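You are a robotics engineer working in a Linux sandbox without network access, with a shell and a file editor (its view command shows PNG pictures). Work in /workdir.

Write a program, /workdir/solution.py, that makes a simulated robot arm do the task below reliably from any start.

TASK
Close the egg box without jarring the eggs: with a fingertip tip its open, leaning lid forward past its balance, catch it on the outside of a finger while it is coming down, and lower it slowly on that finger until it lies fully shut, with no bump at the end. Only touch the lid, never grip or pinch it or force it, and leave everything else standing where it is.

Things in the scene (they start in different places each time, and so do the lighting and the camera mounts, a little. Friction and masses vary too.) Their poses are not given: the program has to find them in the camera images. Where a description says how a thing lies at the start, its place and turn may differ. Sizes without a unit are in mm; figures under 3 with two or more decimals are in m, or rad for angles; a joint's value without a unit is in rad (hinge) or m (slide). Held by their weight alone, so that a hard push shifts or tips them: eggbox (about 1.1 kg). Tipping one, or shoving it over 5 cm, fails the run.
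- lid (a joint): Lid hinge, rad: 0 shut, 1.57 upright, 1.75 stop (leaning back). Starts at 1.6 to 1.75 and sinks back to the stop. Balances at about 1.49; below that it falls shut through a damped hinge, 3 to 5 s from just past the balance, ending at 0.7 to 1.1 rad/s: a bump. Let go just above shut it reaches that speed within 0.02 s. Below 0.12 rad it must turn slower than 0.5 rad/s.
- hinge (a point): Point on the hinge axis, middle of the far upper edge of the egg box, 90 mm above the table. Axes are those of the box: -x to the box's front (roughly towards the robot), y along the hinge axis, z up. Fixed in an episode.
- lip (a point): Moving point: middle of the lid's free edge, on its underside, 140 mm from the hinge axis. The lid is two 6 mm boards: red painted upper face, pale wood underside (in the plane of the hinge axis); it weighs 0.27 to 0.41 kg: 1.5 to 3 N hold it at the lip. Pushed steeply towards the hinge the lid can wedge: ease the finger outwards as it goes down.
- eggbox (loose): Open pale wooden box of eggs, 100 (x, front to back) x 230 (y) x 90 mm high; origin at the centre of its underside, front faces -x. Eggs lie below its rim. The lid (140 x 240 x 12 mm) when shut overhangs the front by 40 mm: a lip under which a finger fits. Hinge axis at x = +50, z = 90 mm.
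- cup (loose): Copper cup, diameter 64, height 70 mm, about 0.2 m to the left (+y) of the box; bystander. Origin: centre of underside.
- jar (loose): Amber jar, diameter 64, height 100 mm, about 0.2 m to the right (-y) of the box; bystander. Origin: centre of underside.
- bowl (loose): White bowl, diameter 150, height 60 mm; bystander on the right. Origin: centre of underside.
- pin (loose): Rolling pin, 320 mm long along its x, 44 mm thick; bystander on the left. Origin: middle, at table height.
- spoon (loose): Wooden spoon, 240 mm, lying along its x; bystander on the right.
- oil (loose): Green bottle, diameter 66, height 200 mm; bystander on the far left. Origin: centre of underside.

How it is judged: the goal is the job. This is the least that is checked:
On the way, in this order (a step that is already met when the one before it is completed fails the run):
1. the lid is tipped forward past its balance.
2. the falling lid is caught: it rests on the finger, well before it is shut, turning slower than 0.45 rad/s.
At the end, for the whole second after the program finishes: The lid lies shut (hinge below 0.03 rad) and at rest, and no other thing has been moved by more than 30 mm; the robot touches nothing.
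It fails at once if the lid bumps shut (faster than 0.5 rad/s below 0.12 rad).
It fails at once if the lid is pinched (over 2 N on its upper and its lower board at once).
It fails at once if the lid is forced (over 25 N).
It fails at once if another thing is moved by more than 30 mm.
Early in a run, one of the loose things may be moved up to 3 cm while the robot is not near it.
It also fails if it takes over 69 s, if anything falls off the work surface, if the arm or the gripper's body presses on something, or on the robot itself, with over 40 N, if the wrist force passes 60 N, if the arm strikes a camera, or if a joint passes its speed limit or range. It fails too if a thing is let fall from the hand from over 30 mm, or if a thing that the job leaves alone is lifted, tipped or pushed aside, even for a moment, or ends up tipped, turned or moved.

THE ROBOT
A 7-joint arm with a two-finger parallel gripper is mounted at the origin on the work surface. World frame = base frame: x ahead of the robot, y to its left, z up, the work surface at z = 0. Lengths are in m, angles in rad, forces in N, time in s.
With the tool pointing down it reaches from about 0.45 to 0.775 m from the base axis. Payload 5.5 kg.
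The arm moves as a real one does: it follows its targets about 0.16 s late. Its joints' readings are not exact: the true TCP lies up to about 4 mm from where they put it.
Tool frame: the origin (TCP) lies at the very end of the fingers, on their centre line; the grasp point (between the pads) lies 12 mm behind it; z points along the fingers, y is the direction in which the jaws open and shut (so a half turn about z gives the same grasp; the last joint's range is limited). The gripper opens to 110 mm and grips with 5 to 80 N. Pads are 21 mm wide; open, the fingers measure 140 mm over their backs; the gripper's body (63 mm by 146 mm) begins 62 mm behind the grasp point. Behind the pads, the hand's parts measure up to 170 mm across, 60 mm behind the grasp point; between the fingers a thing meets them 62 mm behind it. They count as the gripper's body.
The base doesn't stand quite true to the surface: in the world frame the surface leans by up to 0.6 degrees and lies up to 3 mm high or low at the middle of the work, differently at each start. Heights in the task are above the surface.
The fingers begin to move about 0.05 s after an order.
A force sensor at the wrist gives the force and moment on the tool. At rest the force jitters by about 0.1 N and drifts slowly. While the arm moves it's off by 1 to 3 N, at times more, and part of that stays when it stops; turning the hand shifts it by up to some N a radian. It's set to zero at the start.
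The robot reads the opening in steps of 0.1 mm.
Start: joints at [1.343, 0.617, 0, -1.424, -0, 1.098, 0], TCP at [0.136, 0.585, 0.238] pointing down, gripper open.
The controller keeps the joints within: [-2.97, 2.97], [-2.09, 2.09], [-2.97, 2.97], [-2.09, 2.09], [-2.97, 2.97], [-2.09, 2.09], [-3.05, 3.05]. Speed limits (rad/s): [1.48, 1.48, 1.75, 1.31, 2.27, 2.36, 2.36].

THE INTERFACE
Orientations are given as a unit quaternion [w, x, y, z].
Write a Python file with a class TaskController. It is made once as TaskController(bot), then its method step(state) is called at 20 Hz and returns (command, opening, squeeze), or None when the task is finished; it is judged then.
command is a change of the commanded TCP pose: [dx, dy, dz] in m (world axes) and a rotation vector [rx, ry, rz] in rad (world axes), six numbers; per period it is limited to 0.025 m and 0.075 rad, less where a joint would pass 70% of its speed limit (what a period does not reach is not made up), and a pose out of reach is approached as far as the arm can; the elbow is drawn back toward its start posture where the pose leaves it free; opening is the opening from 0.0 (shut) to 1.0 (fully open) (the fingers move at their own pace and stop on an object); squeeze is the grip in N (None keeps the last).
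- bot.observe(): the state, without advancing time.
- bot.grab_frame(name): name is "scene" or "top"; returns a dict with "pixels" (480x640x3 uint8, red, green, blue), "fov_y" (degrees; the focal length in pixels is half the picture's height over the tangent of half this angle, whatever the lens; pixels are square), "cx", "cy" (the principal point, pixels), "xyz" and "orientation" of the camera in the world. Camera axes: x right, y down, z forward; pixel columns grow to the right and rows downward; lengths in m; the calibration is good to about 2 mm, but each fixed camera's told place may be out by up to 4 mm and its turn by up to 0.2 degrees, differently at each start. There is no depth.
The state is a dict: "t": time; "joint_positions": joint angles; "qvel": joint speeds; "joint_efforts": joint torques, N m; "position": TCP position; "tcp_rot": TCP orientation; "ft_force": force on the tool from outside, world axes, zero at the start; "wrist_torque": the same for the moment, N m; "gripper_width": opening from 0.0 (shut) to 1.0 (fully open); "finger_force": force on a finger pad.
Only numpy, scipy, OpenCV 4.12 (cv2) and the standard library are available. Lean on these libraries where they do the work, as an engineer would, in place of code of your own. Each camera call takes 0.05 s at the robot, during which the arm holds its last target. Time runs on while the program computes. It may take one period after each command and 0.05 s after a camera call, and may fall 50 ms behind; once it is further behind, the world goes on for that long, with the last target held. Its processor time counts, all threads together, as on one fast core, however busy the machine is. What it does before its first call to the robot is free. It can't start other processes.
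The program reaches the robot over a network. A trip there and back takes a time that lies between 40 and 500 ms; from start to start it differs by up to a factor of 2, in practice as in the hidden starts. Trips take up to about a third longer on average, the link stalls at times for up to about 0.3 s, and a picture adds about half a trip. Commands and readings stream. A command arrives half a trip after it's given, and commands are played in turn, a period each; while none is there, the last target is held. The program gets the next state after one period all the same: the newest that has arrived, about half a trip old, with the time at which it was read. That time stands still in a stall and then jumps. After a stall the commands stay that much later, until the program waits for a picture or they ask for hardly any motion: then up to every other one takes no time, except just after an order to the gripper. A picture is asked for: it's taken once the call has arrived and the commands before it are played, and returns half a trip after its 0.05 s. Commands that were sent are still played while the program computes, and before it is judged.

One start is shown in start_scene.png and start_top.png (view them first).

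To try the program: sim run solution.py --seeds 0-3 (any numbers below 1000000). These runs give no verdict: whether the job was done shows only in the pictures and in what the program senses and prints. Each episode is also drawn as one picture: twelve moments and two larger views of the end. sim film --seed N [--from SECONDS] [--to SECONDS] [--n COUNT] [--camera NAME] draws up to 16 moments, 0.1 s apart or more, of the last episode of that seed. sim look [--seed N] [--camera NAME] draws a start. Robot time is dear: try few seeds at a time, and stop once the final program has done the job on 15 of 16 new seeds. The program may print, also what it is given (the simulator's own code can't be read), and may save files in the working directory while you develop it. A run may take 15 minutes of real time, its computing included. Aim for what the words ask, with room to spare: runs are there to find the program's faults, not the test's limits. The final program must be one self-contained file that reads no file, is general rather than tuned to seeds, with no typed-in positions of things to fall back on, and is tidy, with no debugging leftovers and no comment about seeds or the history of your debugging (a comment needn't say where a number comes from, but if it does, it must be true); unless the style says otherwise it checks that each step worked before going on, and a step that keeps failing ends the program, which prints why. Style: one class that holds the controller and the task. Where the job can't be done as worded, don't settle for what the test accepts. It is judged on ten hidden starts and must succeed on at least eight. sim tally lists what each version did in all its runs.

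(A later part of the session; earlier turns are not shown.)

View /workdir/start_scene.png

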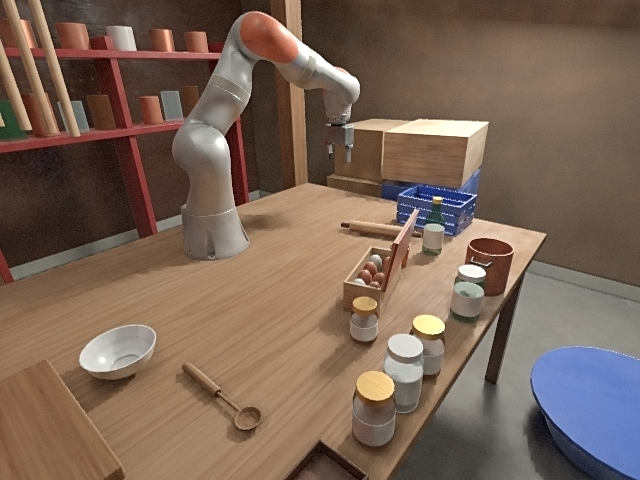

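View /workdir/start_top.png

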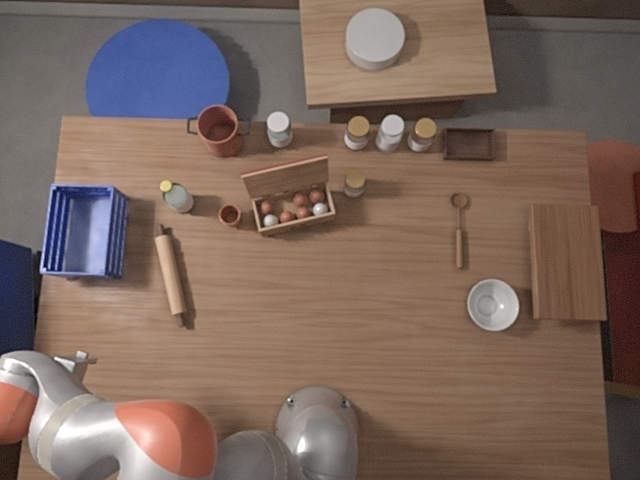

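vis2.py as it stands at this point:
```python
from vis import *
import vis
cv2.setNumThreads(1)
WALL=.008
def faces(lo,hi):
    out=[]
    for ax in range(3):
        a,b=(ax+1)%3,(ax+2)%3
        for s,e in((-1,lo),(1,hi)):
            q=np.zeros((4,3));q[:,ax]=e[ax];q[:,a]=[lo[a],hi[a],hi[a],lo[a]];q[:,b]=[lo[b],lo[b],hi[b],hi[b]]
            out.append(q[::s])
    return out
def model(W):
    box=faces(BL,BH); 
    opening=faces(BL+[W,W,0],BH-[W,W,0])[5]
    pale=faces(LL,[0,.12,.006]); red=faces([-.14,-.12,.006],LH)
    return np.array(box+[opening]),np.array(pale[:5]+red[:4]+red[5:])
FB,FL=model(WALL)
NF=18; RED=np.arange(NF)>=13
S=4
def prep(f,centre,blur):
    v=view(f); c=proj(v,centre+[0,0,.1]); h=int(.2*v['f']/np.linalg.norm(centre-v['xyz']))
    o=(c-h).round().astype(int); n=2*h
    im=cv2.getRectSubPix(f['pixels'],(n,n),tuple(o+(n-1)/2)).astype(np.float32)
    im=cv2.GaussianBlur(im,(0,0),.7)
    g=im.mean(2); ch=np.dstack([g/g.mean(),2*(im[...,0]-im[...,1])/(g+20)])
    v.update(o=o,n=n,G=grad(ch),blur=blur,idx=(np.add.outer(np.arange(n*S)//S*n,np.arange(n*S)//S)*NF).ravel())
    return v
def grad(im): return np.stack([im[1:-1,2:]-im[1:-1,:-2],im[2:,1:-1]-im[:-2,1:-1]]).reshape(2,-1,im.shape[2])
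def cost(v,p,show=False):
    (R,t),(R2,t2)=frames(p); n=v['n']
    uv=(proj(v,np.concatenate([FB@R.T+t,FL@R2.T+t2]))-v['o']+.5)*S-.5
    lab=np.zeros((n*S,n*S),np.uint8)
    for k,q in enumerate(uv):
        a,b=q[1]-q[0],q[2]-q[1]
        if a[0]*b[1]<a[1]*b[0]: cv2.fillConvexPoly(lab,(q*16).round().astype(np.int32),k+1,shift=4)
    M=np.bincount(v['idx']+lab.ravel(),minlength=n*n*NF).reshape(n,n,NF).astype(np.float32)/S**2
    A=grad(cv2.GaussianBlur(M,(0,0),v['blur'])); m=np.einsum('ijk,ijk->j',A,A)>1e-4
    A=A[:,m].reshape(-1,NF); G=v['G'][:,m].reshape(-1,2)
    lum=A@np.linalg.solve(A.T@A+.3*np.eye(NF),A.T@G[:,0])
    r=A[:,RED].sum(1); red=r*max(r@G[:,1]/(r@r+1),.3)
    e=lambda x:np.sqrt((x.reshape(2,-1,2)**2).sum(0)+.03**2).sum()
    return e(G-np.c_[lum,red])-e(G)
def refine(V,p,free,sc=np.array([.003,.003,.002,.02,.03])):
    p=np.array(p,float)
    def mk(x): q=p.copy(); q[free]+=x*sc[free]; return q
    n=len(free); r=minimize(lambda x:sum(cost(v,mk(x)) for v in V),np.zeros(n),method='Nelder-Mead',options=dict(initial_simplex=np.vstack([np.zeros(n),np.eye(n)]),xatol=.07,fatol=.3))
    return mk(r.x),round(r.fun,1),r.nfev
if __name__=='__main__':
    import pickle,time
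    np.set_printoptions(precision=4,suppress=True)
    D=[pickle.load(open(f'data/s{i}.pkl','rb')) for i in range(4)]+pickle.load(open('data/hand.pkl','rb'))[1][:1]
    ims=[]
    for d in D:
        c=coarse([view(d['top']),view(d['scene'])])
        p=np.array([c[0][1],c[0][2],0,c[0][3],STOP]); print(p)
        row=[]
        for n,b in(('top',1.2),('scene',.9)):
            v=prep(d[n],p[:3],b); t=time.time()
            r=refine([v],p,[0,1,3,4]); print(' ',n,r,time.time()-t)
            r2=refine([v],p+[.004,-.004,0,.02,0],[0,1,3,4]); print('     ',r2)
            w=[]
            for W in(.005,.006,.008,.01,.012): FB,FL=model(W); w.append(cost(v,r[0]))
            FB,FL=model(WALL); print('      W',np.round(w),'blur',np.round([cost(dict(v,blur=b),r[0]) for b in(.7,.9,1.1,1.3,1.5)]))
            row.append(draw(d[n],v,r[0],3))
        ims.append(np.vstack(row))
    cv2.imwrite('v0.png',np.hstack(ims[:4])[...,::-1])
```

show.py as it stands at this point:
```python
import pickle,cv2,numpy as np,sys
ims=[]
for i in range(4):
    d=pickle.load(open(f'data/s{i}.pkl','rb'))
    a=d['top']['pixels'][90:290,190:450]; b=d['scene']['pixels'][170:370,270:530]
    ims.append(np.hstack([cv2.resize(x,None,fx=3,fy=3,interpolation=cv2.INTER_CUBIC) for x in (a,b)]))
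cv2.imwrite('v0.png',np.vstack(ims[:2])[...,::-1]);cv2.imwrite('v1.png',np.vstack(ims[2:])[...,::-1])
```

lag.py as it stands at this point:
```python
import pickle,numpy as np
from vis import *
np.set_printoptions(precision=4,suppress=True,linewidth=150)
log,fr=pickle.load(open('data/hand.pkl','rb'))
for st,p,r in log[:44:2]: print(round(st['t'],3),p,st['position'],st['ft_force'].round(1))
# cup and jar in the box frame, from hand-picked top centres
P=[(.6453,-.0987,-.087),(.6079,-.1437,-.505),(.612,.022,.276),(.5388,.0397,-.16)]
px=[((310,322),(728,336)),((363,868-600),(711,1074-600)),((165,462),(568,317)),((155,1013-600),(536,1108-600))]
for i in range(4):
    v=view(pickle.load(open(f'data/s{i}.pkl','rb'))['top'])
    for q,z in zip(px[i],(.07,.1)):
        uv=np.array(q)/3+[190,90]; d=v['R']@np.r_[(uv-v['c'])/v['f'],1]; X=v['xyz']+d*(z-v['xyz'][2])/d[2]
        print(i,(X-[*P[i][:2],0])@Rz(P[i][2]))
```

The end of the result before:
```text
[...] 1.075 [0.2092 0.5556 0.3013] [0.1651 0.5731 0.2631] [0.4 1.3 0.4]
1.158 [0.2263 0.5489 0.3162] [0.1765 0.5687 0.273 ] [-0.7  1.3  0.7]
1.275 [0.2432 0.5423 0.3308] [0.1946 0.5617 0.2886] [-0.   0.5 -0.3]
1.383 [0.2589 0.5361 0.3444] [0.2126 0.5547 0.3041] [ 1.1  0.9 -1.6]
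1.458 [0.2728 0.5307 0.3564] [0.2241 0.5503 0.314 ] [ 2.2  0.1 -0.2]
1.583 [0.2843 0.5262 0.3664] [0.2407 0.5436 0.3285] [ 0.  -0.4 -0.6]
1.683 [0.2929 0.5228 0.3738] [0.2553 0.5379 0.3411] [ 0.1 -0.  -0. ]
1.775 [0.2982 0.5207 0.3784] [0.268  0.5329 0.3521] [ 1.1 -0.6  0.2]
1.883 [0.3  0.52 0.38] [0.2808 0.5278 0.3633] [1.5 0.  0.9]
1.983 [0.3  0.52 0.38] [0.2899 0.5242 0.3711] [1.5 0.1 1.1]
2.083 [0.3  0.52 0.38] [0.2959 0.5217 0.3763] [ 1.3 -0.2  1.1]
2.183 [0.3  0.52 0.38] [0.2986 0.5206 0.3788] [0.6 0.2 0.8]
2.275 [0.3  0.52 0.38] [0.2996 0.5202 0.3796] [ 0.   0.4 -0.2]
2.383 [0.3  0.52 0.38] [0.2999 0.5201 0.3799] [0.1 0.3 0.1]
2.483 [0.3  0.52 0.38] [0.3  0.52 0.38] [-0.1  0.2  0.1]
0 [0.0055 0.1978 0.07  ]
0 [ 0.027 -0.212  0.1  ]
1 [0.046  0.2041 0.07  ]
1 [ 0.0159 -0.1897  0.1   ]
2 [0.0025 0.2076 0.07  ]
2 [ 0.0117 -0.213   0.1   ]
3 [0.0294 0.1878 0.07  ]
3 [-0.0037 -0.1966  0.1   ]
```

```bash
cd /workdir; cat > solution.py <<'E'
"""Close the egg box: tip its lid, catch it on the back of a finger, lower it shut.

The jaws stay shut, so the hand is a bar. It comes in diagonally at one corner of
the lid (straight from the front the wrist would be too near the base), with the
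backs of the fingers parallel to the hinge: they form a ramp for the lid's edge.

Box frame: origin under the middle of the box, x to its back, y along the hinge.
A box pose is (x, y, z, yaw, lid angle); a tool pose is (position, Rotation).
"""
import itertools

import cv2
import numpy as np
from scipy.optimize import minimize, minimize_scalar
from scipy.spatial.transform import Rotation, Slerp

PERIOD = 0.05

# Egg box
BOX_X, BOX_Y, BOX_Z = 0.05, 0.115, 0.09     # half depth, half width, height
WALL = 0.008
LID_LENGTH, LID_Y, BOARD = 0.14, 0.12, 0.006
HINGE = np.array([BOX_X, 0.0, BOX_Z])
LID_STOP, LID_BALANCE = 1.75, 1.49

# Arm and hand
SHOULDER = np.array([0.0, 0.0, 0.36])
UPPER_ARM, FOREARM, WRIST_TO_TCP = 0.42, 0.40, 0.284
ELBOW_RANGE = (0.6, 2.05)                   # usable bend of the elbow
ELBOW_SPEED, TURN_SPEED = 0.8, 0.8          # rad/s
FINGER = 0.015                              # TCP to the back of a finger, jaws shut
SQUEEZE = 5.0
FORCE_LIMIT = 12.0

# Manoeuvre. "Depth" is how far the TCP reaches down the ramp past the lid's edge.
CORNER_Y = 0.08                             # place of the TCP along the hinge
SKEW = 0.7                                  # turn of the fingers within the ramp
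STEEP, SHALLOW = 1.15, 0.7                  # ramp slope: tipping and catch; lid shut
HOVER_DEPTH, CLEAR_DEPTH = -0.07, -0.022
PUSH_DEPTH, CATCH_DEPTH, SHUT_DEPTH = 0.014, 0.028, 0.018
ENTRY_ANGLE = 1.89                          # lid angles: the finger goes in behind here,
PROBE_ANGLE = 1.62                          # holds the lid here to be measured,
RELEASE_ANGLE = 1.41                        # lets it go here,
CATCH_ANGLE = 0.85                          # waits for it here
SLOW_ANGLE = 0.35                           # and creeps from here on
OVERTRAVEL = 0.012                          # below the expected shut height

# Vision
CAMERAS = {"top": (1.15, 0.0035), "scene": (0.9, 0.003)}   # blur (px), error (m)
SUBPIXELS = 4
RED_FACES = 5                               # the last faces of the model
MIN_MATCH = 80.0
ATTEMPTS = 3


class TaskController:
    def __init__(self, bot):
        cv2.setNumThreads(1)
        self.box_faces, self.lid_faces = self.build_model()
        self.bot = bot
        self.state = bot.observe()
        self.target = self.measured_pose()
        self.rest_force = None      # wrist force before contact, while it is watched
        self.box = None             # box pose in the robot's frame
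        self.seen = {}              # box pose as each camera sees it
        self.side = 1               # corner of the lid that is used: +1 left, -1 right
        self.task = self.close_lid()

    def step(self, state):
        self.state = state
        try:
            return next(self.task), 0.0, SQUEEZE
        except StopIteration:
            print("Done: the lid is shut.")
        except RuntimeError as reason:
            print(f"Giving up: {reason}.")
        return None

    # ------------------------------------------------------------------ task

    def close_lid(self):
        yield from self.raise_hand()
        self.locate_box()
        self.side = max((1, -1), key=self.elbow_margin)
        yield from self.travel(self.behind(LID_STOP, HOVER_DEPTH))
        for _ in range(ATTEMPTS):
            self.locate_box()
            if (yield from self.touch_lid()):
                yield from self.tip_and_reach_under()
                if (yield from self.wait_for_catch()):
                    break
            yield from self.back_to_hover()
        else:
            raise RuntimeError("the lid could not be tipped")
        yield from self.lower_lid()
        yield from self.withdraw()
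        self.expect_lid(0.0, "the lid is not shut")

    def raise_hand(self):
        """Lift the hand above the tallest thing on the table."""
        position, turn = self.target
        yield from self.follow([(np.r_[position[:2], 0.33], turn)], 0.2)
        yield from self.settle()

    def touch_lid(self):
        """Draw the lid off its stop, short of its balance, and look where it is.

        The lid's angle tells where the finger really is, which takes the errors
        of cameras and arm out of the box pose. True if the lid follows the finger.
        """
        yield from self.follow([self.behind(ENTRY_ANGLE, CLEAR_DEPTH)], 0.12)
        yield from self.settle()
        self.rest_force = self.state["ft_force"]
        yield from self.follow([self.behind(ENTRY_ANGLE, PUSH_DEPTH)], 0.05)
        start = ENTRY_ANGLE
        for _ in range(2):
            yield from self.follow(self.push_path(start, PROBE_ANGLE), 0.04)
            yield from self.settle()
            angle = self.lid_angle(LID_BALANCE - 0.1, LID_STOP + 0.05)
            error = angle - PROBE_ANGLE
            print(f"Lid held at {angle:.3f} rad.")
            shift = self.edge(angle, 2 * BOARD) - self.edge(PROBE_ANGLE, 2 * BOARD)
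            self.box[:3] -= self.box_turn(self.box).apply(shift)
            start = angle
            if abs(error) < 0.08:
                self.probed = angle
                return True
        return False

    def tip_and_reach_under(self):
        """Tip the lid, then swing over its edge and under it before it gathers speed."""
        yield from self.follow(self.push_path(self.probed, RELEASE_ANGLE), 0.04)
        over = []
        for share in np.linspace(0, 1, 12):
            angle = RELEASE_ANGLE + share * (CATCH_ANGLE - RELEASE_ANGLE)
            point = self.edge(angle, (1 - share) * 2 * BOARD)
            over.append(self.ramp_pose(point, STEEP, CLEAR_DEPTH, (1 - 2 * share) * FINGER))
        yield from self.follow(over + [self.under(CATCH_ANGLE)], 0.22, ease=2)
        yield from self.settle()

    def wait_for_catch(self):
        """True once the lid is at rest on the finger, False if it stayed open."""
        deadline = self.state["t"] + 9.0
        previous = np.inf
        while self.state["t"] < deadline:
            angle = self.lid_angle()
            print(f"Lid seen at {angle:.3f} rad.")
            if abs(angle - previous) < 0.03:
                if abs(angle - CATCH_ANGLE) < 0.2:
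                    return True
                if angle > PROBE_ANGLE:
                    return False
                if angle < SLOW_ANGLE:
                    raise RuntimeError("the lid fell past the finger")
            previous = angle
            yield from self.hold(0.2)
        raise RuntimeError("the lid neither came down nor sank back")

    def back_to_hover(self):
        position, turn = self.target
        self.rest_force = None
        up = position + turn.apply([0, 0, -0.03])
        hover = self.behind(LID_STOP, HOVER_DEPTH)
        yield from self.follow([(up, turn), (np.r_[up[:2], hover[0][2]], turn), hover], 0.12)
        yield from self.settle()

    def lower_lid(self):
        """Follow the lip down its arc, then sink on until the box has taken the lid."""
        yield from self.follow(map(self.under, np.linspace(CATCH_ANGLE, SLOW_ANGLE, 12)), 0.035)
        yield from self.settle()
        self.expect_lid(SLOW_ANGLE, "the lid did not come down with the finger")
        path = [self.under(angle) for angle in np.linspace(SLOW_ANGLE, 0.0, 12)]
        position, turn = path[-1]
        yield from self.follow(path + [(position - [0, 0, OVERTRAVEL], turn)], 0.014)

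    def withdraw(self):
        """Slide out from under the lip, slowly at first in case the lid is still borne."""
        position, turn = self.target
        outward = self.box_turn(self.box).apply([-1.0, 0.0, 0.0])
        yield from self.follow([(position + 0.02 * outward, turn)], 0.015)
        yield from self.follow([(position + 0.02 * outward + turn.apply([0, 0, -0.03])
                                 + [0, 0, 0.0], turn)], 0.06)
        yield from self.settle()

    def expect_lid(self, expected, complaint):
        for _ in range(ATTEMPTS):
            angle = self.lid_angle()
            print(f"Lid seen at {angle:.3f} rad, expected at {expected:.2f}.")
            if abs(angle - expected) < (0.2 if expected else 0.08):
                return
        raise RuntimeError(complaint)

    # -------------------------------------------------------------- geometry

    @staticmethod
    def box_turn(box):
        return Rotation.from_euler("z", box[3])

    @staticmethod
    def edge(angle, above=0.0):
        """Point on the lid's free edge, `above` its underside, in the box frame."""
        return HINGE + Rotation.from_euler("y", angle).apply([-LID_LENGTH, 0.0, above])

    def ramp_pose(self, point, slope, depth, lift, side=None):
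        """Tool pose `depth` down a ramp through `point` and `lift` above that ramp."""
        side = side or self.side
        down = np.array([np.cos(slope), 0.0, -np.sin(slope)])
        normal = np.array([np.sin(slope), 0.0, np.cos(slope)])
        across = np.array([0.0, side, 0.0])
        along = np.cos(SKEW) * down - np.sin(SKEW) * across
        tool = Rotation.from_matrix(np.c_[np.cross(-normal, along), -normal, along])
        position = point + depth * down + lift * normal + CORNER_Y * across
        turn = self.box_turn(self.box)
        return self.box[:3] + turn.apply(position), turn * tool

    def behind(self, angle, depth, side=None):
        """Tool pose with the front finger against the lid's upper face."""
        return self.ramp_pose(self.edge(angle, 2 * BOARD), STEEP, depth, FINGER, side)

    def under(self, angle, side=None):
        """Tool pose with the lip on the back of the upper finger.

        On the way down the ramp flattens and eases outwards, so the lid cannot wedge.
        """
        slope = np.interp(angle, [0, CATCH_ANGLE], [SHALLOW, STEEP])
        depth = np.interp(angle, [0, CATCH_ANGLE], [SHUT_DEPTH, CATCH_DEPTH])
        return self.ramp_pose(self.edge(angle), slope, depth, -FINGER, side)

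    def push_path(self, start, end):
        return [self.behind(angle, PUSH_DEPTH) for angle in np.linspace(start, end, 6)[1:]]

    @staticmethod
    def elbow_bend(position, turn):
        wrist = position - turn.apply([0.0, 0.0, WRIST_TO_TCP])
        span = np.sum((wrist - SHOULDER) ** 2, axis=-1)
        cosine = (span - UPPER_ARM ** 2 - FOREARM ** 2) / (2 * UPPER_ARM * FOREARM)
        return np.arccos(np.clip(cosine, -1, 1))

    def elbow_margin(self, side):
        """Bend left to the elbow at the job's far and near ends, using that corner."""
        far = self.elbow_bend(*self.behind(ENTRY_ANGLE, CLEAR_DEPTH, side))
        near = self.elbow_bend(*self.under(0.0, side))
        return min(0.5 * (far - ELBOW_RANGE[0]), ELBOW_RANGE[1] - near)

    # ---------------------------------------------------------------- motion

    def measured_pose(self):
        return (np.array(self.state["position"]),
                Rotation.from_quat(np.roll(self.state["tcp_rot"], -1)))

    def command(self, position, turn):
        if self.rest_force is not None:
            if np.linalg.norm(self.state["ft_force"] - self.rest_force) > FORCE_LIMIT:
                raise RuntimeError("the hand met more force than the lid can explain")
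        change = np.r_[position - self.target[0], (turn * self.target[1].inv()).as_rotvec()]
        self.target = position, turn
        return change

    def hold(self, seconds):
        for _ in range(round(seconds / PERIOD)):
            yield self.command(*self.target)

    def follow(self, poses, speed, ease=5):
        """Move through `poses`, as fast as `speed`, the turn and the elbow allow.

        Start and stop are spread over `ease` periods.
        """
        positions, turns = zip(self.target, *poses)
        knots = np.arange(len(positions))
        slerp = Slerp(knots, Rotation.concatenate(turns))

        def at(s):
            return np.stack([np.interp(s, knots, c) for c in np.transpose(positions)], -1), slerp(s)

        fine = np.linspace(0, knots[-1], 10 * knots[-1] + 1)
        p, r = at(fine)
        durations = np.max([np.linalg.norm(np.diff(p, axis=0), axis=1) / speed,
                            (r[1:] * r[:-1].inv()).magnitude() / TURN_SPEED,
                            np.abs(np.diff(self.elbow_bend(p, r))) / ELBOW_SPEED], axis=0)
        times = np.r_[0, np.cumsum(durations + 1e-9)]
        count = int(np.ceil(times[-1] / PERIOD))
        clock = np.cumsum(np.convolve(np.ones(count), np.ones(ease))) * times[-1] / (count * ease)
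        for pose in zip(*at(np.interp(clock, times, fine))):
            yield self.command(*pose)

    def travel(self, goal):
        """Swing round the base to `goal`, above everything on the table."""
        def polar(pose):
            (x, y, z), turn = pose
            bearing = np.arctan2(y, x)
            return np.array([np.hypot(x, y), bearing, z]), Rotation.from_euler("z", -bearing) * turn

        (a, turn_a), (b, turn_b) = polar(self.target), polar(goal)
        slerp = Slerp([0, 1], Rotation.concatenate([turn_a, turn_b]))
        path = []
        for share in np.linspace(0, 1, 21)[1:]:
            radius, bearing, z = a + share * (b - a)
            swing = Rotation.from_euler("z", bearing)
            z += 0.03 * np.sin(np.pi * share)
            path.append((swing.apply([radius, 0.0, z]), swing * slerp(share)))
        yield from self.follow(path, 0.25, ease=10)
        yield from self.settle()

    def settle(self):
        """Wait until the arm stands at its target, making up any shortfall."""
        goal = self.target
        for _ in range(ATTEMPTS):
            deadline = self.state["t"] + 2.0
            while self.state["t"] < deadline:
                yield from self.hold(PERIOD)
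                position, turn = self.measured_pose()
                if (np.linalg.norm(position - goal[0]) < 0.001
                        and (turn * goal[1].inv()).magnitude() < 0.01):
                    return
            self.target = self.measured_pose()
            yield from self.follow([goal], 0.04)
        raise RuntimeError("the arm does not reach its target")

    # ---------------------------------------------------------------- vision

    def locate_box(self):
        """Find the box in each camera and intersect the two lines of sight."""
        for _ in range(ATTEMPTS):
            cameras = [self.grab(name) for name in CAMERAS]
            guesses = self.search_box(cameras)
            matches = []
            for camera in cameras:
                view = self.crop(camera, guesses[0])
                match, pose = self.fit_box(view, guesses[0])
                self.seen[camera["name"]] = pose
                guesses = [np.r_[pose[:4], LID_STOP]]
                matches.append(match)
            top, scene = self.seen.values()
            print("seen", top.round(4), scene.round(4), np.round(matches))
            if min(matches) > MIN_MATCH and np.linalg.norm(top[:2] - scene[:2]) < 0.03:
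                break
        else:
            raise RuntimeError("the egg box was not found")
        reference = np.array([BOX_X, 0.0, 0.13])
        rows, values = [np.array([[0, 0, 1 / 0.003]])], [[reference[2] / 0.003]]
        for camera in cameras:
            pose = self.seen[camera["name"]]
            point = pose[:3] + self.box_turn(pose).apply(reference)
            ray = (point - camera["xyz"]) / np.linalg.norm(point - camera["xyz"])
            rows.append((np.eye(3) - np.outer(ray, ray)) / CAMERAS[camera["name"]][1])
            values.append(rows[-1] @ point)
        point = np.linalg.lstsq(np.vstack(rows), np.concatenate(values), rcond=None)[0]
        self.box = (top + scene) / 2
        self.box[:3] = point - self.box_turn(self.box).apply(reference)
        print(f"Box at {self.box[:3].round(4)} m, turned {self.box[3]:.3f} rad.")

    def lid_angle(self, low=-0.06, high=LID_STOP + 0.05):
        """Lid angle from both cameras, each zeroed on the lid at its stop."""
        cameras = [self.grab(name) for name in CAMERAS]
        views = [(self.crop(c, self.seen[c["name"]]), self.seen[c["name"]]) for c in cameras]

        def mismatch(angle):
            share = np.clip(angle / LID_STOP, 0, 1)
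            return -sum(self.match(view, np.r_[pose[:4], angle + share * (pose[4] - LID_STOP)])
                        for view, pose in views)

        best = min(np.arange(low, high, 0.03), key=mismatch)
        return minimize_scalar(mismatch, bounds=(best - 0.03, best + 0.03), method="bounded",
                               options={"xatol": 0.002}).x

    def grab(self, name):
        frame = self.bot.grab_frame(name)
        pixels = frame["pixels"].astype(np.float32)
        return {"name": name, "pixels": pixels, "xyz": np.array(frame["xyz"]),
                "axes": Rotation.from_quat(np.roll(frame["orientation"], -1)).as_matrix(),
                "focal": len(pixels) / 2 / np.tan(np.radians(frame["fov_y"]) / 2),
                "centre": np.array([frame["cx"], frame["cy"]])}

    @staticmethod
    def project(camera, points):
        local = (points - camera["xyz"]) @ camera["axes"]
        return local[..., :2] / local[..., 2:] * camera["focal"] + camera["centre"]

    def search_box(self, cameras):
        """Coarse poses, best first: where the rim and the lid's edge show as straight lines.

        The whole of the workspace ahead is searched, or the last pose's surroundings.
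        """
        if self.box is None:
            middle, radius, yaws = np.array([0.62, 0.0, 0.0]), 0.32, np.arange(-0.9, 0.91, 0.04)
        else:
            middle, radius = np.r_[self.box[:2], 0.0], 0.05
            yaws = self.box[3] + np.arange(-0.24, 0.25, 0.03)
        cell = 0.003
        ticks = np.arange(-radius - 0.13, radius + 0.13, cell)
        x, y = np.meshgrid(ticks, ticks, indexing="ij")
        edge_x, _, edge_z = self.edge(LID_STOP, BOARD)
        rim_x, rim_y = BOX_X - WALL / 2, BOX_Y - WALL / 2
        images = []
        for camera in cameras:
            log = cv2.GaussianBlur(np.log(camera["pixels"] + 15), (0, 0), 0.6)
            images.append(cv2.transform(log, np.array([[1 / 3] * 3, [2.5, -2.5, 0], [0, 1.5, -1.5]])))

        def lines(plan, axis, length):
            slope = cv2.Sobel(plan, -1, axis, 1 - axis)
            size = int(length / cell) | 1
            slope = cv2.blur(slope, (1, size) if axis else (size, 1))
            return cv2.GaussianBlur(cv2.transform(slope ** 2, np.ones((1, 3))) ** 0.25, (0, 0), 1)

        def shifted(plan, dx, dy):
            return np.roll(plan, (-round(dx / cell), -round(dy / cell)), (0, 1))

        found = []
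        for yaw in yaws:
            ground = np.dstack([x, y, 0 * x]) @ Rotation.from_euler("z", -yaw).as_matrix() + middle
            score = np.zeros(x.shape)
            for camera, image, weight in zip(cameras, images, (1.0, 0.4)):
                rim, top = (cv2.remap(image, self.project(camera, ground + [0, 0, z]).astype(np.float32),
                                      None, cv2.INTER_LINEAR) for z in (BOX_Z, edge_z))
                long, short, free = lines(rim, 0, 0.11), lines(rim, 1, 0.09), lines(top, 0, 0.11)
                for s in (-1, 1):
                    score += weight * (shifted(long, -rim_x, s * BOX_Y / 2)
                                       + shifted(long, rim_x, s * BOX_Y / 2)
                                       + shifted(short, 0, s * rim_y)
                                       + shifted(free, edge_x, s * LID_Y / 2))
            score[np.hypot(x, y) > radius] = 0
            best = np.unravel_index(score.argmax(), score.shape)
            found.append((score[best], np.r_[ground[best], yaw, LID_STOP]))
        return [pose for _, pose in sorted(found, key=lambda item: -item[0])]

    def fit_box(self, view, guess):
        """Best match near `guess` in one view, and its pose (on a table at z = 0)."""
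        turn = self.box_turn(guess)

        def pose(step):
            shift = turn.apply([0.003 * step[0], 0.004 * step[1], 0.0])
            return guess + np.r_[shift, 0.025 * step[2], 0.025 * step[3]]

        def mismatch(step):
            return -self.match(view, pose(step))

        grid = sorted(itertools.product(range(-4, 5), range(-3, 4), range(-1, 2), [0]), key=mismatch)
        fits = [minimize(mismatch, start, method="Nelder-Mead",
                         options={"initial_simplex": start + 0.7 * np.eye(5, 4, -1),
                                  "xatol": 0.08, "fatol": 0.5, "maxfev": 130})
                for start in np.array(grid[:2], float)]
        best = min(fits, key=lambda fit: fit.fun)
        return -best.fun, pose(best.x)

    @staticmethod
    def build_model():
        """Quadrilaterals of the box and of the lid, wound outwards, in drawing order."""
        def cuboid(low, high):
            faces = []
            for axis in range(3):
                a, b = (axis + 1) % 3, (axis + 2) % 3
                for winding, end in ((-1, low), (1, high)):
                    face = np.full((4, 3), float(end[axis]))
                    face[:, a] = low[a], high[a], high[a], low[a]
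                    face[:, b] = low[b], low[b], high[b], high[b]
                    faces.append(face[::winding])
            return faces

        box = cuboid([-BOX_X, -BOX_Y, 0], [BOX_X, BOX_Y, BOX_Z])
        opening = cuboid([WALL - BOX_X, WALL - BOX_Y, 0], [BOX_X - WALL, BOX_Y - WALL, BOX_Z])[5]
        pale = cuboid([-LID_LENGTH, -LID_Y, 0], [0, LID_Y, BOARD])
        red = cuboid([-LID_LENGTH, -LID_Y, BOARD], [0, LID_Y, 2 * BOARD])
        return np.array(box + [opening]), np.array(pale[:5] + red[:4] + red[5:])

    @staticmethod
    def gradients(image):
        pair = np.stack([image[1:-1, 2:] - image[1:-1, :-2], image[2:, 1:-1] - image[:-2, 1:-1]])
        return pair.reshape(2, -1, image.shape[2])

    def crop(self, camera, pose):
        """The camera's view of the box: gradients of brightness and of redness."""
        half = int(0.2 * camera["focal"] / np.linalg.norm(pose[:3] - camera["xyz"]))
        corner = np.round(self.project(camera, pose[:3] + [0, 0, 0.1])) - half
        size = 2 * half
        patch = cv2.getRectSubPix(camera["pixels"].astype(np.uint8), (size, size),
                                  tuple(corner + (size - 1) / 2))
        patch = cv2.GaussianBlur(patch.astype(np.float32), (0, 0), 0.7)
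        grey = patch.mean(2)
        redness = 2 * (patch[..., 0] - patch[..., 1]) / (grey + 20)
        pixel = np.arange(size * SUBPIXELS) // SUBPIXELS
        return dict(camera, centre=camera["centre"] - corner, size=size,
                    pixel_index=np.add.outer(pixel * size, pixel).ravel(),
                    gradients=self.gradients(np.dstack([grey / grey.mean(), redness])))

    def match(self, view, pose):
        """How much of the view's gradients a drawing of the box at `pose` explains.

        Each face takes the brightness that fits best; the painted ones must be redder.
        """
        lid = self.lid_faces @ Rotation.from_euler("y", -pose[4]).as_matrix() + HINGE
        faces = np.concatenate([self.box_faces, lid]) @ self.box_turn(pose).as_matrix().T + pose[:3]
        size, count = view["size"], len(faces) + 1
        labels = np.zeros((size * SUBPIXELS,) * 2, np.uint8)
        for label, quad in enumerate((self.project(view, faces) + 0.5) * SUBPIXELS - 0.5, 1):
            a, b = quad[1] - quad[0], quad[2] - quad[1]
            if a[0] * b[1] < a[1] * b[0]:
                cv2.fillConvexPoly(labels, np.round(quad * 16).astype(np.int32), label, shift=4)
        cover = np.bincount(view["pixel_index"] * count + labels.ravel(), minlength=size * size * count)
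        cover = cover.reshape(size, size, count).astype(np.float32) / SUBPIXELS ** 2
        basis = self.gradients(cv2.GaussianBlur(cover, (0, 0), CAMERAS[view["name"]][0]))
        near = np.einsum("ijk,ijk->j", basis, basis) > 1e-4
        basis, seen = basis[:, near].reshape(-1, count), view["gradients"][:, near].reshape(-1, 2)
        shades = np.linalg.solve(basis.T @ basis + 0.3 * np.eye(count), basis.T @ seen[:, 0])
        red = basis[:, -RED_FACES:].sum(1)
        drawn = np.c_[basis @ shades, red * max(red @ seen[:, 1] / (red @ red + 1), 0.3)]

        def total(field):
            return np.sqrt((field.reshape(2, -1, 2) ** 2).sum(0) + 0.03 ** 2).sum()

        return float(total(seen) - total(seen - drawn))
E
cat > kin.py <<'E'
# offline: run the controller's paths through a kinematic iiwa with perfect vision
import numpy as np, solution as S, itertools, io, contextlib
from scipy.spatial.transform import Rotation as R
np.set_printoptions(precision=2,suppress=True,linewidth=170)
Q0=np.array([1.343,.617,0,-1.424,0,1.098,0]); LIM=np.array([2.97,2.09,2.97,2.09,2.97,2.09,3.05]); VL=np.array([1.48,1.48,1.75,1.31,2.27,2.36,2.36])
AX=np.array([[0,0,1],[0,1,0],[0,0,1],[0,-1,0],[0,0,1],[0,1,0],[0,0,1.]]); OFF=[0,.36,0,.42,0,.4,0]
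def fk(q):
    M=np.eye(3);p=np.zeros(3);ps=[];ax=[]
    for a,o,x in zip(AX,OFF,q):
        p=p+M[:,2]*o; ps.append(p); ax.append(M@a); M=M@R.from_rotvec(a*x).as_matrix()
    p=p+M[:,2]*.2837; ax=np.array(ax)
    return p,R.from_matrix(M),np.vstack([np.cross(ax,p-np.array(ps)).T,ax.T])
def grid(lo,hi,n): return np.array(list(itertools.product(*[np.linspace(a,b,k) for a,b,k in zip(lo,hi,n)])))
BODY=np.vstack([grid([-.032,-.073,-.074],[.032,.073,-.074],(9,17,1)),grid([-.032,-.073,-.15],[.032,.073,-.074],(2,2,9)),grid([-.015,-.03,-.066],[.015,.03,-.066],(4,7,1))])
FING=grid([-.0105,-.015,-.066],[.0105,.015,0],(4,4,23))
def dist(P,lo,hi):
    d=np.maximum(lo-P,P-hi); return (np.linalg.norm(np.maximum(d,0),axis=1)+np.minimum(d.max(1),0)).min()
class Bot:
    def observe(s):
        p,r,_=fk(s.q); return dict(t=s.t,position=p,tcp_rot=np.roll(r.as_quat(),1),ft_force=np.zeros(3))
def run(rad,az,rel,k=1.1,verbose=False):
    b=Bot();b.q=Q0.copy();b.t=0; box=np.array([rad*np.cos(az),rad*np.sin(az),0,az+rel,1.75]); Rb=R.from_euler('z',box[3])
    L={'th':1.75}
    class C(S.TaskController):
        def locate_box(s): s.box=box.copy()
        def lid_angle(s,*a): return L['th']
    c=C(b); p,r,_=fk(b.q); vmax=np.zeros(7); qm=np.zeros(7); cl=np.full(5,9.); pf,rf=p,r; ph=''; spare=None
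    while True:
        with contextlib.redirect_stdout(io.StringIO()) as o: out=c.step(b.observe())
        if out is None: break
        p=p+out[0][:3]; r=R.from_rotvec(out[0][3:])*r; q=b.q.copy()
        for i in range(3):
            pp,rr,J=fk(q); Ji=np.linalg.pinv(J); dq=Ji@np.r_[p-pp,(r*rr.inv()).as_rotvec()]
            if i==0: z=np.zeros(7); z[2]=-.1*q[2]; dq+=(np.eye(7)-Ji@J)@z
            q=q+dq
        vmax=np.maximum(vmax,abs(q-b.q)/.05/VL); qm=np.maximum(qm,abs(q)/LIM); b.q=q; b.t+=.05
        pf=pf+.45*(p-pf)
        F=Rb.inv().apply(r.apply(FING)+pf-box[:3]); B=Rb.inv().apply(r.apply(BODY)+pf-box[:3])
        lid=lambda P,th: dist(R.from_euler('y',-th).apply(P-S.HINGE),np.array([-.14,-.12,0]),np.array([0,.12,.012]))
        th0=L['th']; th=np.clip(th0-.05*k*np.sin(1.485-th0),0,1.75)
        if lid(F,th)<0:
            for d in np.arange(1,80)*.002:
                g=[t for t in(th+d,th-d) if lid(F,t)>=0]
                if g: th=g[0];break
        L['th']=th
        name=c.task.gi_yieldfrom.__name__
        if verbose and name in('tip_and_reach_under','wait_for_catch'): print(round(b.t,2),round(th,3),round(lid(F,th)*1e3,1),(Rb.inv().apply(pf-box[:3])*1e3).round())
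        bx=lambda P:dist(P,np.array([-.05,-.115,0]),np.array([.05,.115,.09]))
        cl=np.minimum(cl,[lid(B,th),bx(B),bx(F),B[:,2].min(),min(dist(B,np.array([-.075,s*.21-.06,0]),np.array([.1,s*.21+.06,.1])) for s in(1,-1))])
    print(rad,az,rel,'side',c.side,'t',round(b.t,1),'q',qm,'v',vmax,'body-lid,body-box,fing-box,table,jar',(cl*1e3).round(),o.getvalue()[-20:].strip())
if __name__=='__main__':
    run(.6,0,0,verbose=True)
    for a in itertools.product((.5,.58,.7),(-.3,.3),(-.4,0.01,.4)): run(*a)
E
OMP_NUM_THREADS=1 python kin.py
```

```text
7.45 1.62 0.2 [ 88.  80. 223.]
7.5 1.617 0.0 [ 88.  80. 223.]
7.55 1.61 0.1 [ 87.  80. 223.]
7.6 1.603 0.0 [ 86.  80. 223.]
7.65 1.592 0.2 [ 84.  80. 223.]
7.7 1.58 0.2 [ 83.  80. 223.]
7.75 1.567 0.2 [ 81.  80. 223.]
7.8 1.555 0.1 [ 79.  80. 224.]
7.85 1.541 0.2 [ 77.  80. 224.]
7.9 1.528 0.1 [ 76.  80. 224.]
7.95 1.515 0.2 [ 74.  80. 224.]
8.0 1.502 0.1 [ 72.  80. 224.]
8.05 1.489 0.0 [ 70.  80. 224.]
8.1 1.476 0.1 [ 68.  80. 224.]
8.15 1.461 0.2 [ 66.  80. 224.]
8.2 1.448 0.2 [ 64.  80. 224.]
8.25 1.436 0.2 [ 63.  80. 224.]
8.3 1.425 0.3 [ 61.  80. 224.]
8.35 1.418 0.1 [ 60.  80. 224.]
8.4 1.412 0.2 [ 59.  80. 224.]
8.45 1.408 0.3 [ 58.  80. 226.]
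8.5 1.404 0.8 [ 55.  80. 231.]
8.55 1.399 1.2 [ 51.  80. 239.]
8.6 1.395 4.6 [ 47.  80. 247.]
8.65 1.39 9.0 [ 40.  80. 250.]
8.7 1.384 11.3 [ 31.  80. 251.]
8.75 1.379 14.3 [ 22.  80. 250.]
8.8 1.373 16.3 [ 12.  80. 247.]
8.85 1.367 17.6 [  2.  80. 244.]
8.9 1.36 18.6 [ -8.  80. 241.]
8.95 1.353 23.5 [-18.  80. 237.]
9.0 1.346 30.5 [-28.  80. 232.]
9.05 1.339 38.5 [-37.  80. 227.]
9.1 1.331 46.9 [-46.  80. 222.]
9.15 1.322 54.9 [-55.  80. 216.]
9.2 1.313 58.1 [-58.  80. 208.]
9.25 1.304 58.6 [-57.  80. 199.]
9.3 1.294 57.6 [-55.  80. 190.]
9.35 1.284 55.9 [-51.  80. 180.]
9.4 1.273 54.3 [-49.  80. 173.]
9.45 1.261 52.9 [-47.  80. 169.]
9.5 1.249 51.6 [-46.  80. 166.]
9.55 1.236 50.3 [-46.  80. 165.]
9.6 1.222 48.9 [-46.  80. 164.]
9.65 1.208 47.6 [-45.  80. 164.]
9.7 1.193 46.1 [-45.  80. 164.]
9.75 1.177 44.5 [-45.  80. 164.]
9.8 1.16 42.9 [-45.  80. 164.]
9.85 1.143 40.9 [-45.  80. 164.]
9.9 1.124 38.3 [-45.  80. 164.]
9.95 1.105 35.6 [-45.  80. 164.]
10.0 1.085 32.7 [-45.  80. 164.]
10.05 1.063 29.8 [-45.  80. 164.]
10.1 1.041 26.6 [-45.  80. 164.]
10.15 1.017 23.3 [-45.  80. 164.]
10.2 0.992 19.9 [-45.  80. 164.]
10.25 0.966 16.3 [-45.  80. 164.]
10.3 0.939 12.6 [-45.  80. 164.]
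10.35 0.91 8.6 [-45.  80. 164.]
10.4 0.881 4.7 [-45.  80. 164.]
10.45 0.849 0.4 [-45.  80. 164.]
10.5 0.847 0.1 [-45.  80. 164.]
10.55 0.848 0.2 [-45.  80. 164.]
10.6 0.847 0.1 [-45.  80. 164.]
10.65 0.846 0.0 [-45.  80. 164.]
0.6 0 0 side 1 t 19.4 q [0.45 0.48 0.04 0.95 0.52 0.69 0.29] v [0.19 0.33 0.06 0.55 0.12 0.17 0.22] body-lid,body-box,fing-box,table,jar [16. 54. 20. 22. 16.] e: the lid is shut.
0.5 -0.3 -0.4 side 1 t 20.0 q [0.45 0.5  0.04 0.84 0.34 0.72 0.25] v [0.22 0.29 0.07 0.42 0.08 0.17 0.18] body-lid,body-box,fing-box,table,jar [16. 54. 20. 22. 16.] e: the lid is shut.
0.5 -0.3 0.01 side -1 t 20.5 q [0.45 0.47 0.02 1.03 0.49 0.62 1.38] v [0.36 0.36 0.07 0.46 0.14 0.17 0.31] body-lid,body-box,fing-box,table,jar [16. 54. 20. 22. 16.] e: the lid is shut.
0.5 -0.3 0.4 side -1 t 20.4 q [0.45 0.5  0.01 0.84 0.34 0.71 1.28] v [0.36 0.29 0.06 0.42 0.13 0.17 0.33] body-lid,body-box,fing-box,table,jar [16. 54. 20. 22. 16.] e: the lid is shut.
0.5 0.3 -0.4 side 1 t 18.6 q [0.45 0.5  0.04 0.84 0.34 0.72 0.25] v [0.18 0.29 0.07 0.42 0.13 0.17 0.18] body-lid,body-box,fing-box,table,jar [16. 54. 20. 22. 16.] e: the lid is shut.
0.5 0.3 0.01 side -1 t 19.0 q [0.45 0.47 0.01 1.03 0.49 0.62 1.38] v [0.41 0.36 0.07 0.46 0.21 0.17 0.47] body-lid,body-box,fing-box,table,jar [16. 54. 20. 22. 16.] e: the lid is shut.
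0.5 0.3 0.4 side -1 t 19.0 q [0.45 0.5  0.02 0.84 0.34 0.7  1.28] v [0.42 0.29 0.06 0.42 0.19 0.17 0.49] body-lid,body-box,fing-box,table,jar [16. 54. 20. 22. 16.] e: the lid is shut.
0.58 -0.3 -0.4 side 1 t 20.3 q [0.45 0.53 0.04 0.75 0.35 0.76 0.2 ] v [0.21 0.28 0.07 0.53 0.08 0.17 0.18] body-lid,body-box,fing-box,table,jar [16. 54. 20. 22. 16.] e: the lid is shut.
0.58 -0.3 0.01 side -1 t 20.7 q [0.45 0.48 0.02 0.97 0.51 0.62 1.33] v [0.34 0.33 0.04 0.53 0.12 0.17 0.28] body-lid,body-box,fing-box,table,jar [16. 54. 20. 22. 16.] e: the lid is shut.
0.58 -0.3 0.4 side -1 t 20.6 q [0.45 0.53 0.01 0.75 0.35 0.74 1.23] v [0.35 0.28 0.04 0.53 0.12 0.17 0.3 ] body-lid,body-box,fing-box,table,jar [16. 54. 20. 22. 16.] e: the lid is shut.
0.58 0.3 -0.4 side 1 t 18.8 q [0.45 0.53 0.04 0.75 0.35 0.76 0.2 ] v [0.18 0.28 0.07 0.53 0.12 0.17 0.18] body-lid,body-box,fing-box,table,jar [16. 54. 20. 22. 16.] e: the lid is shut.
0.58 0.3 0.01 side -1 t 19.2 q [0.45 0.48 0.02 0.97 0.51 0.62 1.33] v [0.38 0.33 0.04 0.53 0.18 0.17 0.41] body-lid,body-box,fing-box,table,jar [16. 54. 20. 22. 16.] e: the lid is shut.
0.58 0.3 0.4 side -1 t 19.1 q [0.45 0.53 0.03 0.75 0.35 0.74 1.23] v [0.4  0.28 0.04 0.53 0.17 0.17 0.45] body-lid,body-box,fing-box,table,jar [16. 54. 20. 22. 16.] e: the lid is shut.
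0.7 -0.3 -0.4 side -1 t 21.1 q [0.45 0.47 0.03 1.04 0.78 0.62 1.37] v [0.31 0.35 0.07 0.59 0.21 0.17 0.29] body-lid,body-box,fing-box,table,jar [16. 54. 20. 22. 16.] e: the lid is shut.
0.7 -0.3 0.01 side 1 t 20.6 q [0.45 0.58 0.03 0.85 0.53 0.72 0.28] v [0.2  0.3  0.06 0.59 0.09 0.17 0.21] body-lid,body-box,fing-box,table,jar [16. 54. 20. 22. 16.] e: the lid is shut.
0.7 -0.3 0.4 side 1 t 20.3 q [0.45 0.47 0.04 1.04 0.78 0.65 0.34] v [0.21 0.35 0.07 0.59 0.22 0.17 0.29] body-lid,body-box,fing-box,table,jar [16. 54. 20. 22. 16.] e: the lid is shut.
0.7 0.3 -0.4 side -1 t 19.5 q [0.45 0.47 0.04 1.04 0.78 0.62 1.37] v [0.35 0.35 0.07 0.59 0.22 0.17 0.34] body-lid,body-box,fing-box,table,jar [16. 54. 20. 22. 16.] e: the lid is shut.
0.7 0.3 0.01 side 1 t 19.0 q [0.45 0.58 0.03 0.85 0.53 0.72 0.28] v [0.18 0.3  0.06 0.59 0.13 0.17 0.21] body-lid,body-box,fing-box,table,jar [16. 54. 20. 22. 16.] e: the lid is shut.
0.7 0.3 0.4 side 1 t 18.8 q [0.45 0.47 0.04 1.04 0.78 0.65 0.34] v [0.19 0.35 0.07 0.59 0.21 0.17 0.29] body-lid,body-box,fing-box,table,jar [16. 54. 20. 22. 16.] e: the lid is shut.
```

```bash
cd /workdir; python - <<'E'
s=open('solution.py').read()
def rep(a,b):
    global s
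    assert s.count(a)==1,a
    s=s.replace(a,b)
rep("CORNER_Y = 0.08                             #","CORNER_Y = 0.092                            #")
rep("SKEW = 0.7                                  # turn of the fingers within the ramp\n",
"SKEW = 0.6                                  # turn of the fingers within the ramp\nSHUT_SKEWS = (0.7, 0.8, 0.9)                # the same with the lid shut, as reach requires\n")
rep("-0.07, -0.022","-0.07, -0.026")
rep("ELBOW_RANGE = (0.6, 2.05) ","ELBOW_RANGE = (0.5, 2.09) ")
rep("        self.task = self.close","        self.shut_skew = SHUT_SKEWS[0]\n        self.task = self.close")
rep("        self.side = max((1, -1), key=self.elbow_margin)\n","        self.choose_corner()\n")
rep("    def raise_hand(self):",'''    def choose_corner(self):
        """Pick the lid corner, and the least skew, that keep the elbow off its limits."""
        def margin(choice):
            self.side, self.shut_skew = choice
            far = self.elbow_bend(*self.behind(ENTRY_ANGLE, CLEAR_DEPTH))
            near = self.elbow_bend(*self.under(0.0))
            return min(far - ELBOW_RANGE[0], ELBOW_RANGE[1] - near, 0.12)

        choices = [(side, skew) for skew in SHUT_SKEWS for side in (1, -1)]
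        if margin(max(choices, key=margin)) < 0:
            raise RuntimeError("the egg box is out of reach")

    def raise_hand(self):''')
i=s.index("    def elbow_margin"); j=s.index("    # ---------------------------------------------------------------- motion"); s=s[:i]+s[j:]
rep("depth, lift, side=None):","depth, lift, skew=SKEW):")
rep("        side = side or self.side\n","")
rep("[0.0, side, 0.0]","[0.0, self.side, 0.0]")
rep("np.cos(SKEW) * down - np.sin(SKEW) * across","np.cos(skew) * down - np.sin(skew) * across\n        jaws = -self.side * normal")
rep("np.cross(-normal, along), -normal, along","np.cross(jaws, along), jaws, along")
rep("angle, depth, side=None)","angle, depth)"); rep("depth, FINGER, side)","depth, FINGER)")
rep("angle, side=None)","angle)"); rep("        return self.ramp_pose(self.edge(angle), slope, depth, -FINGER, side)","        skew = np.interp(angle, [0, CATCH_ANGLE], [self.shut_skew, SKEW])\n        return self.ramp_pose(self.edge(angle), slope, depth, -FINGER, skew)")
rep('''        yield from self.follow([(position + 0.02 * outward, turn)], 0.015)
        yield from self.follow([(position + 0.02 * outward + turn.apply([0, 0, -0.03])
                                 + [0, 0, 0.0], turn)], 0.06)
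''','''        position = position + 0.02 * outward
        yield from self.follow([(position, turn)], 0.015)
        yield from self.follow([(position + turn.apply([0, 0, -0.04]), turn)], 0.06)
''')
open('solution.py','w').write(s)
E
sed -i "s/run(.6,0,0,verbose=True)/pass/; s/product((.5,.58,.7),(-.3,.3),(-.4,0.01,.4))/product((.5,.53,.6,.68,.72),(-.3,),(-.4,-.15,0.01,.15,.4))/; s/'side',c.side,/'side',c.side,c.shut_skew,/" kin.py
OMP_NUM_THREADS=1 python kin.py
cat > tv.py <<'E'
import pickle,time,solution as S,numpy as np
D=[pickle.load(open(f'data/s{i}.pkl','rb')) for i in range(4)]+pickle.load(open('data/hand.pkl','rb'))[1][:2]
for d in D:
    class B:
        def observe(s): return d['state']
        def grab_frame(s,n): return d[n]
    c=S.TaskController(B())
    for i in range(2):
        t=time.process_time(); c.locate_box(); print(time.process_time()-t)
    t=time.process_time(); print(c.lid_angle(),time.process_time()-t)
E
OMP_NUM_THREADS=1 python tv.py
```

```text
0.5 -0.3 -0.4 side 1 0.7 t 20.2 q [0.45 0.51 0.04 0.84 0.33 0.7  0.24] v [0.22 0.29 0.07 0.4  0.08 0.17 0.18] body-lid,body-box,fing-box,table,jar [24. 59. 20. 22. 16.] e: the lid is shut.
0.5 -0.3 -0.15 side 1 0.8 t 20.1 q [0.45 0.5  0.05 0.94 0.38 0.66 0.27] v [0.22 0.33 0.07 0.43 0.1  0.17 0.21] body-lid,body-box,fing-box,table,jar [23. 57. 20. 18.  9.] e: the lid is shut.
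0.5 -0.3 0.01 side 1 0.9 t 20.0 q [0.45 0.51 0.05 0.99 0.41 0.65 0.29] v [0.22 0.36 0.07 0.45 0.12 0.17 0.24] body-lid,body-box,fing-box,table,jar [24. 55. 19. 13.  3.] e: the lid is shut.
0.5 -0.3 0.15 side -1 0.8 t 20.7 q [0.45 0.5  0.04 0.94 0.38 0.67 0.27] v [0.33 0.33 0.07 0.43 0.1  0.17 0.21] body-lid,body-box,fing-box,table,jar [23. 57. 20. 18.  9.] e: the lid is shut.
0.5 -0.3 0.4 side -1 0.7 t 20.7 q [0.45 0.51 0.04 0.84 0.33 0.71 0.24] v [0.33 0.29 0.06 0.4  0.1  0.17 0.18] body-lid,body-box,fing-box,table,jar [24. 59. 20. 22. 16.] e: the lid is shut.
0.53 -0.3 -0.4 side 1 0.7 t 20.3 q [0.45 0.52 0.04 0.8  0.34 0.71 0.22] v [0.22 0.28 0.07 0.43 0.08 0.17 0.18] body-lid,body-box,fing-box,table,jar [24. 59. 20. 22. 16.] e: the lid is shut.
0.53 -0.3 -0.15 side 1 0.7 t 20.2 q [0.45 0.48 0.04 0.93 0.43 0.67 0.28] v [0.22 0.32 0.06 0.46 0.09 0.17 0.21] body-lid,body-box,fing-box,table,jar [24. 59. 20. 22. 16.] e: the lid is shut.
0.53 -0.3 0.01 side 1 0.9 t 20.1 q [0.45 0.51 0.05 0.96 0.42 0.65 0.28] v [0.22 0.35 0.06 0.47 0.11 0.17 0.23] body-lid,body-box,fing-box,table,jar [24. 55. 19. 13.  3.] e: the lid is shut.
0.53 -0.3 0.15 side -1 0.7 t 20.8 q [0.45 0.48 0.04 0.93 0.43 0.68 0.28] v [0.32 0.32 0.07 0.46 0.1  0.17 0.21] body-lid,body-box,fing-box,table,jar [24. 59. 20. 22. 16.] e: the lid is shut.
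0.53 -0.3 0.4 side -1 0.7 t 20.8 q [0.45 0.52 0.03 0.8  0.34 0.72 0.22] v [0.32 0.28 0.06 0.43 0.1  0.17 0.18] body-lid,body-box,fing-box,table,jar [24. 59. 20. 22. 16.] e: the lid is shut.
0.6 -0.3 -0.4 side 1 0.7 t 20.6 q [0.45 0.54 0.03 0.71 0.35 0.74 0.2 ] v [0.21 0.27 0.06 0.54 0.07 0.17 0.18] body-lid,body-box,fing-box,table,jar [24. 59. 20. 22. 16.] e: the lid is shut.
0.6 -0.3 -0.15 side 1 0.7 t 20.5 q [0.45 0.5  0.04 0.86 0.44 0.69 0.24] v [0.21 0.3  0.06 0.53 0.08 0.17 0.2 ] body-lid,body-box,fing-box,table,jar [24. 59. 20. 22. 16.] e: the lid is shut.
0.6 -0.3 0.01 side 1 0.7 t 20.4 q [0.45 0.48 0.04 0.95 0.51 0.67 0.28] v [0.21 0.33 0.06 0.53 0.09 0.17 0.22] body-lid,body-box,fing-box,table,jar [24. 59. 20. 22. 16.] e: the lid is shut.
0.6 -0.3 0.15 side -1 0.7 t 21.1 q [0.45 0.5  0.03 0.86 0.44 0.7  0.24] v [0.31 0.3  0.06 0.53 0.1  0.17 0.2 ] body-lid,body-box,fing-box,table,jar [24. 59. 20. 22. 16.] e: the lid is shut.
0.6 -0.3 0.4 side -1 0.7 t 21.0 q [0.45 0.54 0.03 0.71 0.35 0.75 0.19] v [0.31 0.27 0.06 0.54 0.1  0.17 0.18] body-lid,body-box,fing-box,table,jar [24. 59. 20. 22. 16.] e: the lid is shut.
0.68 -0.3 -0.4 side -1 0.9 t 21.3 q [0.45 0.51 0.04 1.   0.66 0.65 0.31] v [0.3  0.35 0.09 0.55 0.24 0.17 0.31] body-lid,body-box,fing-box,table,jar [24. 55. 19. 13.  3.] e: the lid is shut.
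0.68 -0.3 -0.15 side 1 0.7 t 20.8 q [0.45 0.58 0.03 0.77 0.44 0.72 0.27] v [0.21 0.3  0.06 0.61 0.07 0.17 0.2 ] body-lid,body-box,fing-box,table,jar [24. 59. 20. 22. 16.] e: the lid is shut.
0.68 -0.3 0.01 side 1 0.7 t 20.7 q [0.45 0.52 0.03 0.87 0.52 0.69 0.28] v [0.2  0.31 0.06 0.6  0.09 0.17 0.21] body-lid,body-box,fing-box,table,jar [24. 59. 20. 22. 16.] e: the lid is shut.
0.68 -0.3 0.15 side 1 0.7 t 20.6 q [0.45 0.48 0.03 0.95 0.6  0.67 0.29] v [0.21 0.33 0.06 0.6  0.12 0.17 0.23] body-lid,body-box,fing-box,table,jar [24. 59. 20. 22. 16.] e: the lid is shut.
0.68 -0.3 0.4 side 1 0.9 t 20.5 q [0.45 0.51 0.04 1.   0.66 0.64 0.33] v [0.22 0.35 0.09 0.55 0.24 0.17 0.31] body-lid,body-box,fing-box,table,jar [24. 55. 19. 13.  3.] e: the lid is shut.
0.72 -0.3 -0.4 side -1 0.8 t 21.4 q [0.45 0.49 0.04 0.99 0.71 0.65 0.33] v [0.3  0.34 0.11 0.59 0.22 0.17 0.29] body-lid,body-box,fing-box,table,jar [23. 57. 20. 18.  9.] e: the lid is shut.
0.72 -0.3 -0.15 side -1 0.7 t 21.5 q [0.45 0.53 0.04 0.9  0.6  0.69 0.31] v [0.3  0.32 0.07 0.61 0.12 0.17 0.23] body-lid,body-box,fing-box,table,jar [24. 59. 20. 22. 16.] e: the lid is shut.
0.72 -0.3 0.01 side 1 0.7 t 20.9 q [0.45 0.59 0.03 0.82 0.52 0.7  0.31] v [0.2  0.3  0.06 0.59 0.09 0.17 0.21] body-lid,body-box,fing-box,table,jar [24. 59. 20. 22. 16.] e: the lid is shut.
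0.72 -0.3 0.15 side 1 0.7 t 20.8 q [0.45 0.53 0.04 0.9  0.6  0.68 0.32] v [0.2  0.32 0.06 0.61 0.12 0.17 0.23] body-lid,body-box,fing-box,table,jar [24. 59. 20. 22. 16.] e: the lid is shut.
0.72 -0.3 0.4 side 1 0.8 t 20.6 q [0.45 0.49 0.04 0.99 0.71 0.65 0.35] v [0.22 0.34 0.11 0.59 0.22 0.17 0.29] body-lid,body-box,fing-box,table,jar [23. 57. 20. 18.  9.] e: the lid is shut.
seen [ 0.6455 -0.0987  0.     -0.0869  1.7553] [ 0.6467 -0.1002  0.     -0.0762  1.7418] [379. 382.]
Box at [ 6.459e-01 -9.910e-02 -4.000e-04] m, turned -0.082 rad.
5.09148886
seen [ 0.6455 -0.0987  0.     -0.0875  1.7541] [ 0.6472 -0.1001  0.     -0.0784  1.7409] [379. 381.]
Box at [ 6.462e-01 -9.900e-02 -4.000e-04] m, turned -0.083 rad.
3.3476225390000005
1.749656390995217 0.6945542270000011
seen [ 0.6075 -0.1436  0.     -0.5069  1.7857] [ 0.598  -0.1408  0.     -0.514   1.7748] [350. 430.]
Box at [ 0.6035 -0.1441  0.002 ] m, turned -0.510 rad.
4.9718568319999985
seen [ 0.6078 -0.1437  0.     -0.5051  1.7847] [ 0.5979 -0.1409  0.     -0.5136  1.7746] [349. 430.]
Box at [ 0.6037 -0.1443  0.0021] m, turned -0.509 rad.
3.447749065000002
1.7503134334150572 0.9360006560000009
seen [0.611  0.0215 0.     0.2772 1.7561] [0.6161 0.0102 0.     0.285  1.769 ] [244. 348.]
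Box at [ 0.6116  0.0194 -0.0022] m, turned 0.281 rad.
4.136749304999999
seen [0.6107 0.0215 0.     0.2771 1.7587] [0.6161 0.0106 0.     0.2838 1.7678] [244. 349.]
Box at [ 0.6115  0.0196 -0.0022] m, turned 0.280 rad.
2.582968376
1.7504286515440481 0.6320238650000007
seen [ 0.5387  0.0394  0.     -0.1601  1.7609] [ 0.5302  0.0393  0.     -0.1409  1.7712] [421. 399.]
Box at [0.5351 0.0373 0.0014] m, turned -0.151 rad.
4.657012422000001
seen [ 0.5388  0.0396  0.     -0.1599  1.7609] [ 0.5306  0.0389  0.     -0.1427  1.7661] [421. 398.]
Box at [0.5352 0.0375 0.0013] m, turned -0.151 rad.
2.981540969000001
1.7499586666356655 0.652560145999999
seen [ 0.5811  0.0069  0.     -0.3286  1.7737] [ 0.5749  0.0158  0.     -0.3316  1.7807] [341. 319.]
Box at [0.5798 0.0085 0.0022] m, turned -0.330 rad.
4.204116044000003
seen [ 0.5811  0.007   0.     -0.3291  1.7736] [ 0.5752  0.0157  0.     -0.3341  1.7786] [341. 319.]
Box at [0.5799 0.0086 0.0021] m, turned -0.332 rad.
2.779154135000006
1.7501746097827118 0.5847942440000011
seen [ 0.5842  0.0102  0.     -0.34    1.7596] [ 0.5752  0.0156  0.     -0.3345  1.7778] [ 97. 313.]
Box at [0.5811 0.01   0.0022] m, turned -0.337 rad.
4.113398523000001
seen [ 0.5871  0.009   0.     -0.3436  1.7351] [ 0.5751  0.0156  0.     -0.335   1.7798] [ 98. 313.]
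Box at [0.5829 0.0086 0.0029] m, turned -0.339 rad.
2.9217269799999954
1.7496530172593365 0.5256004179999962
```

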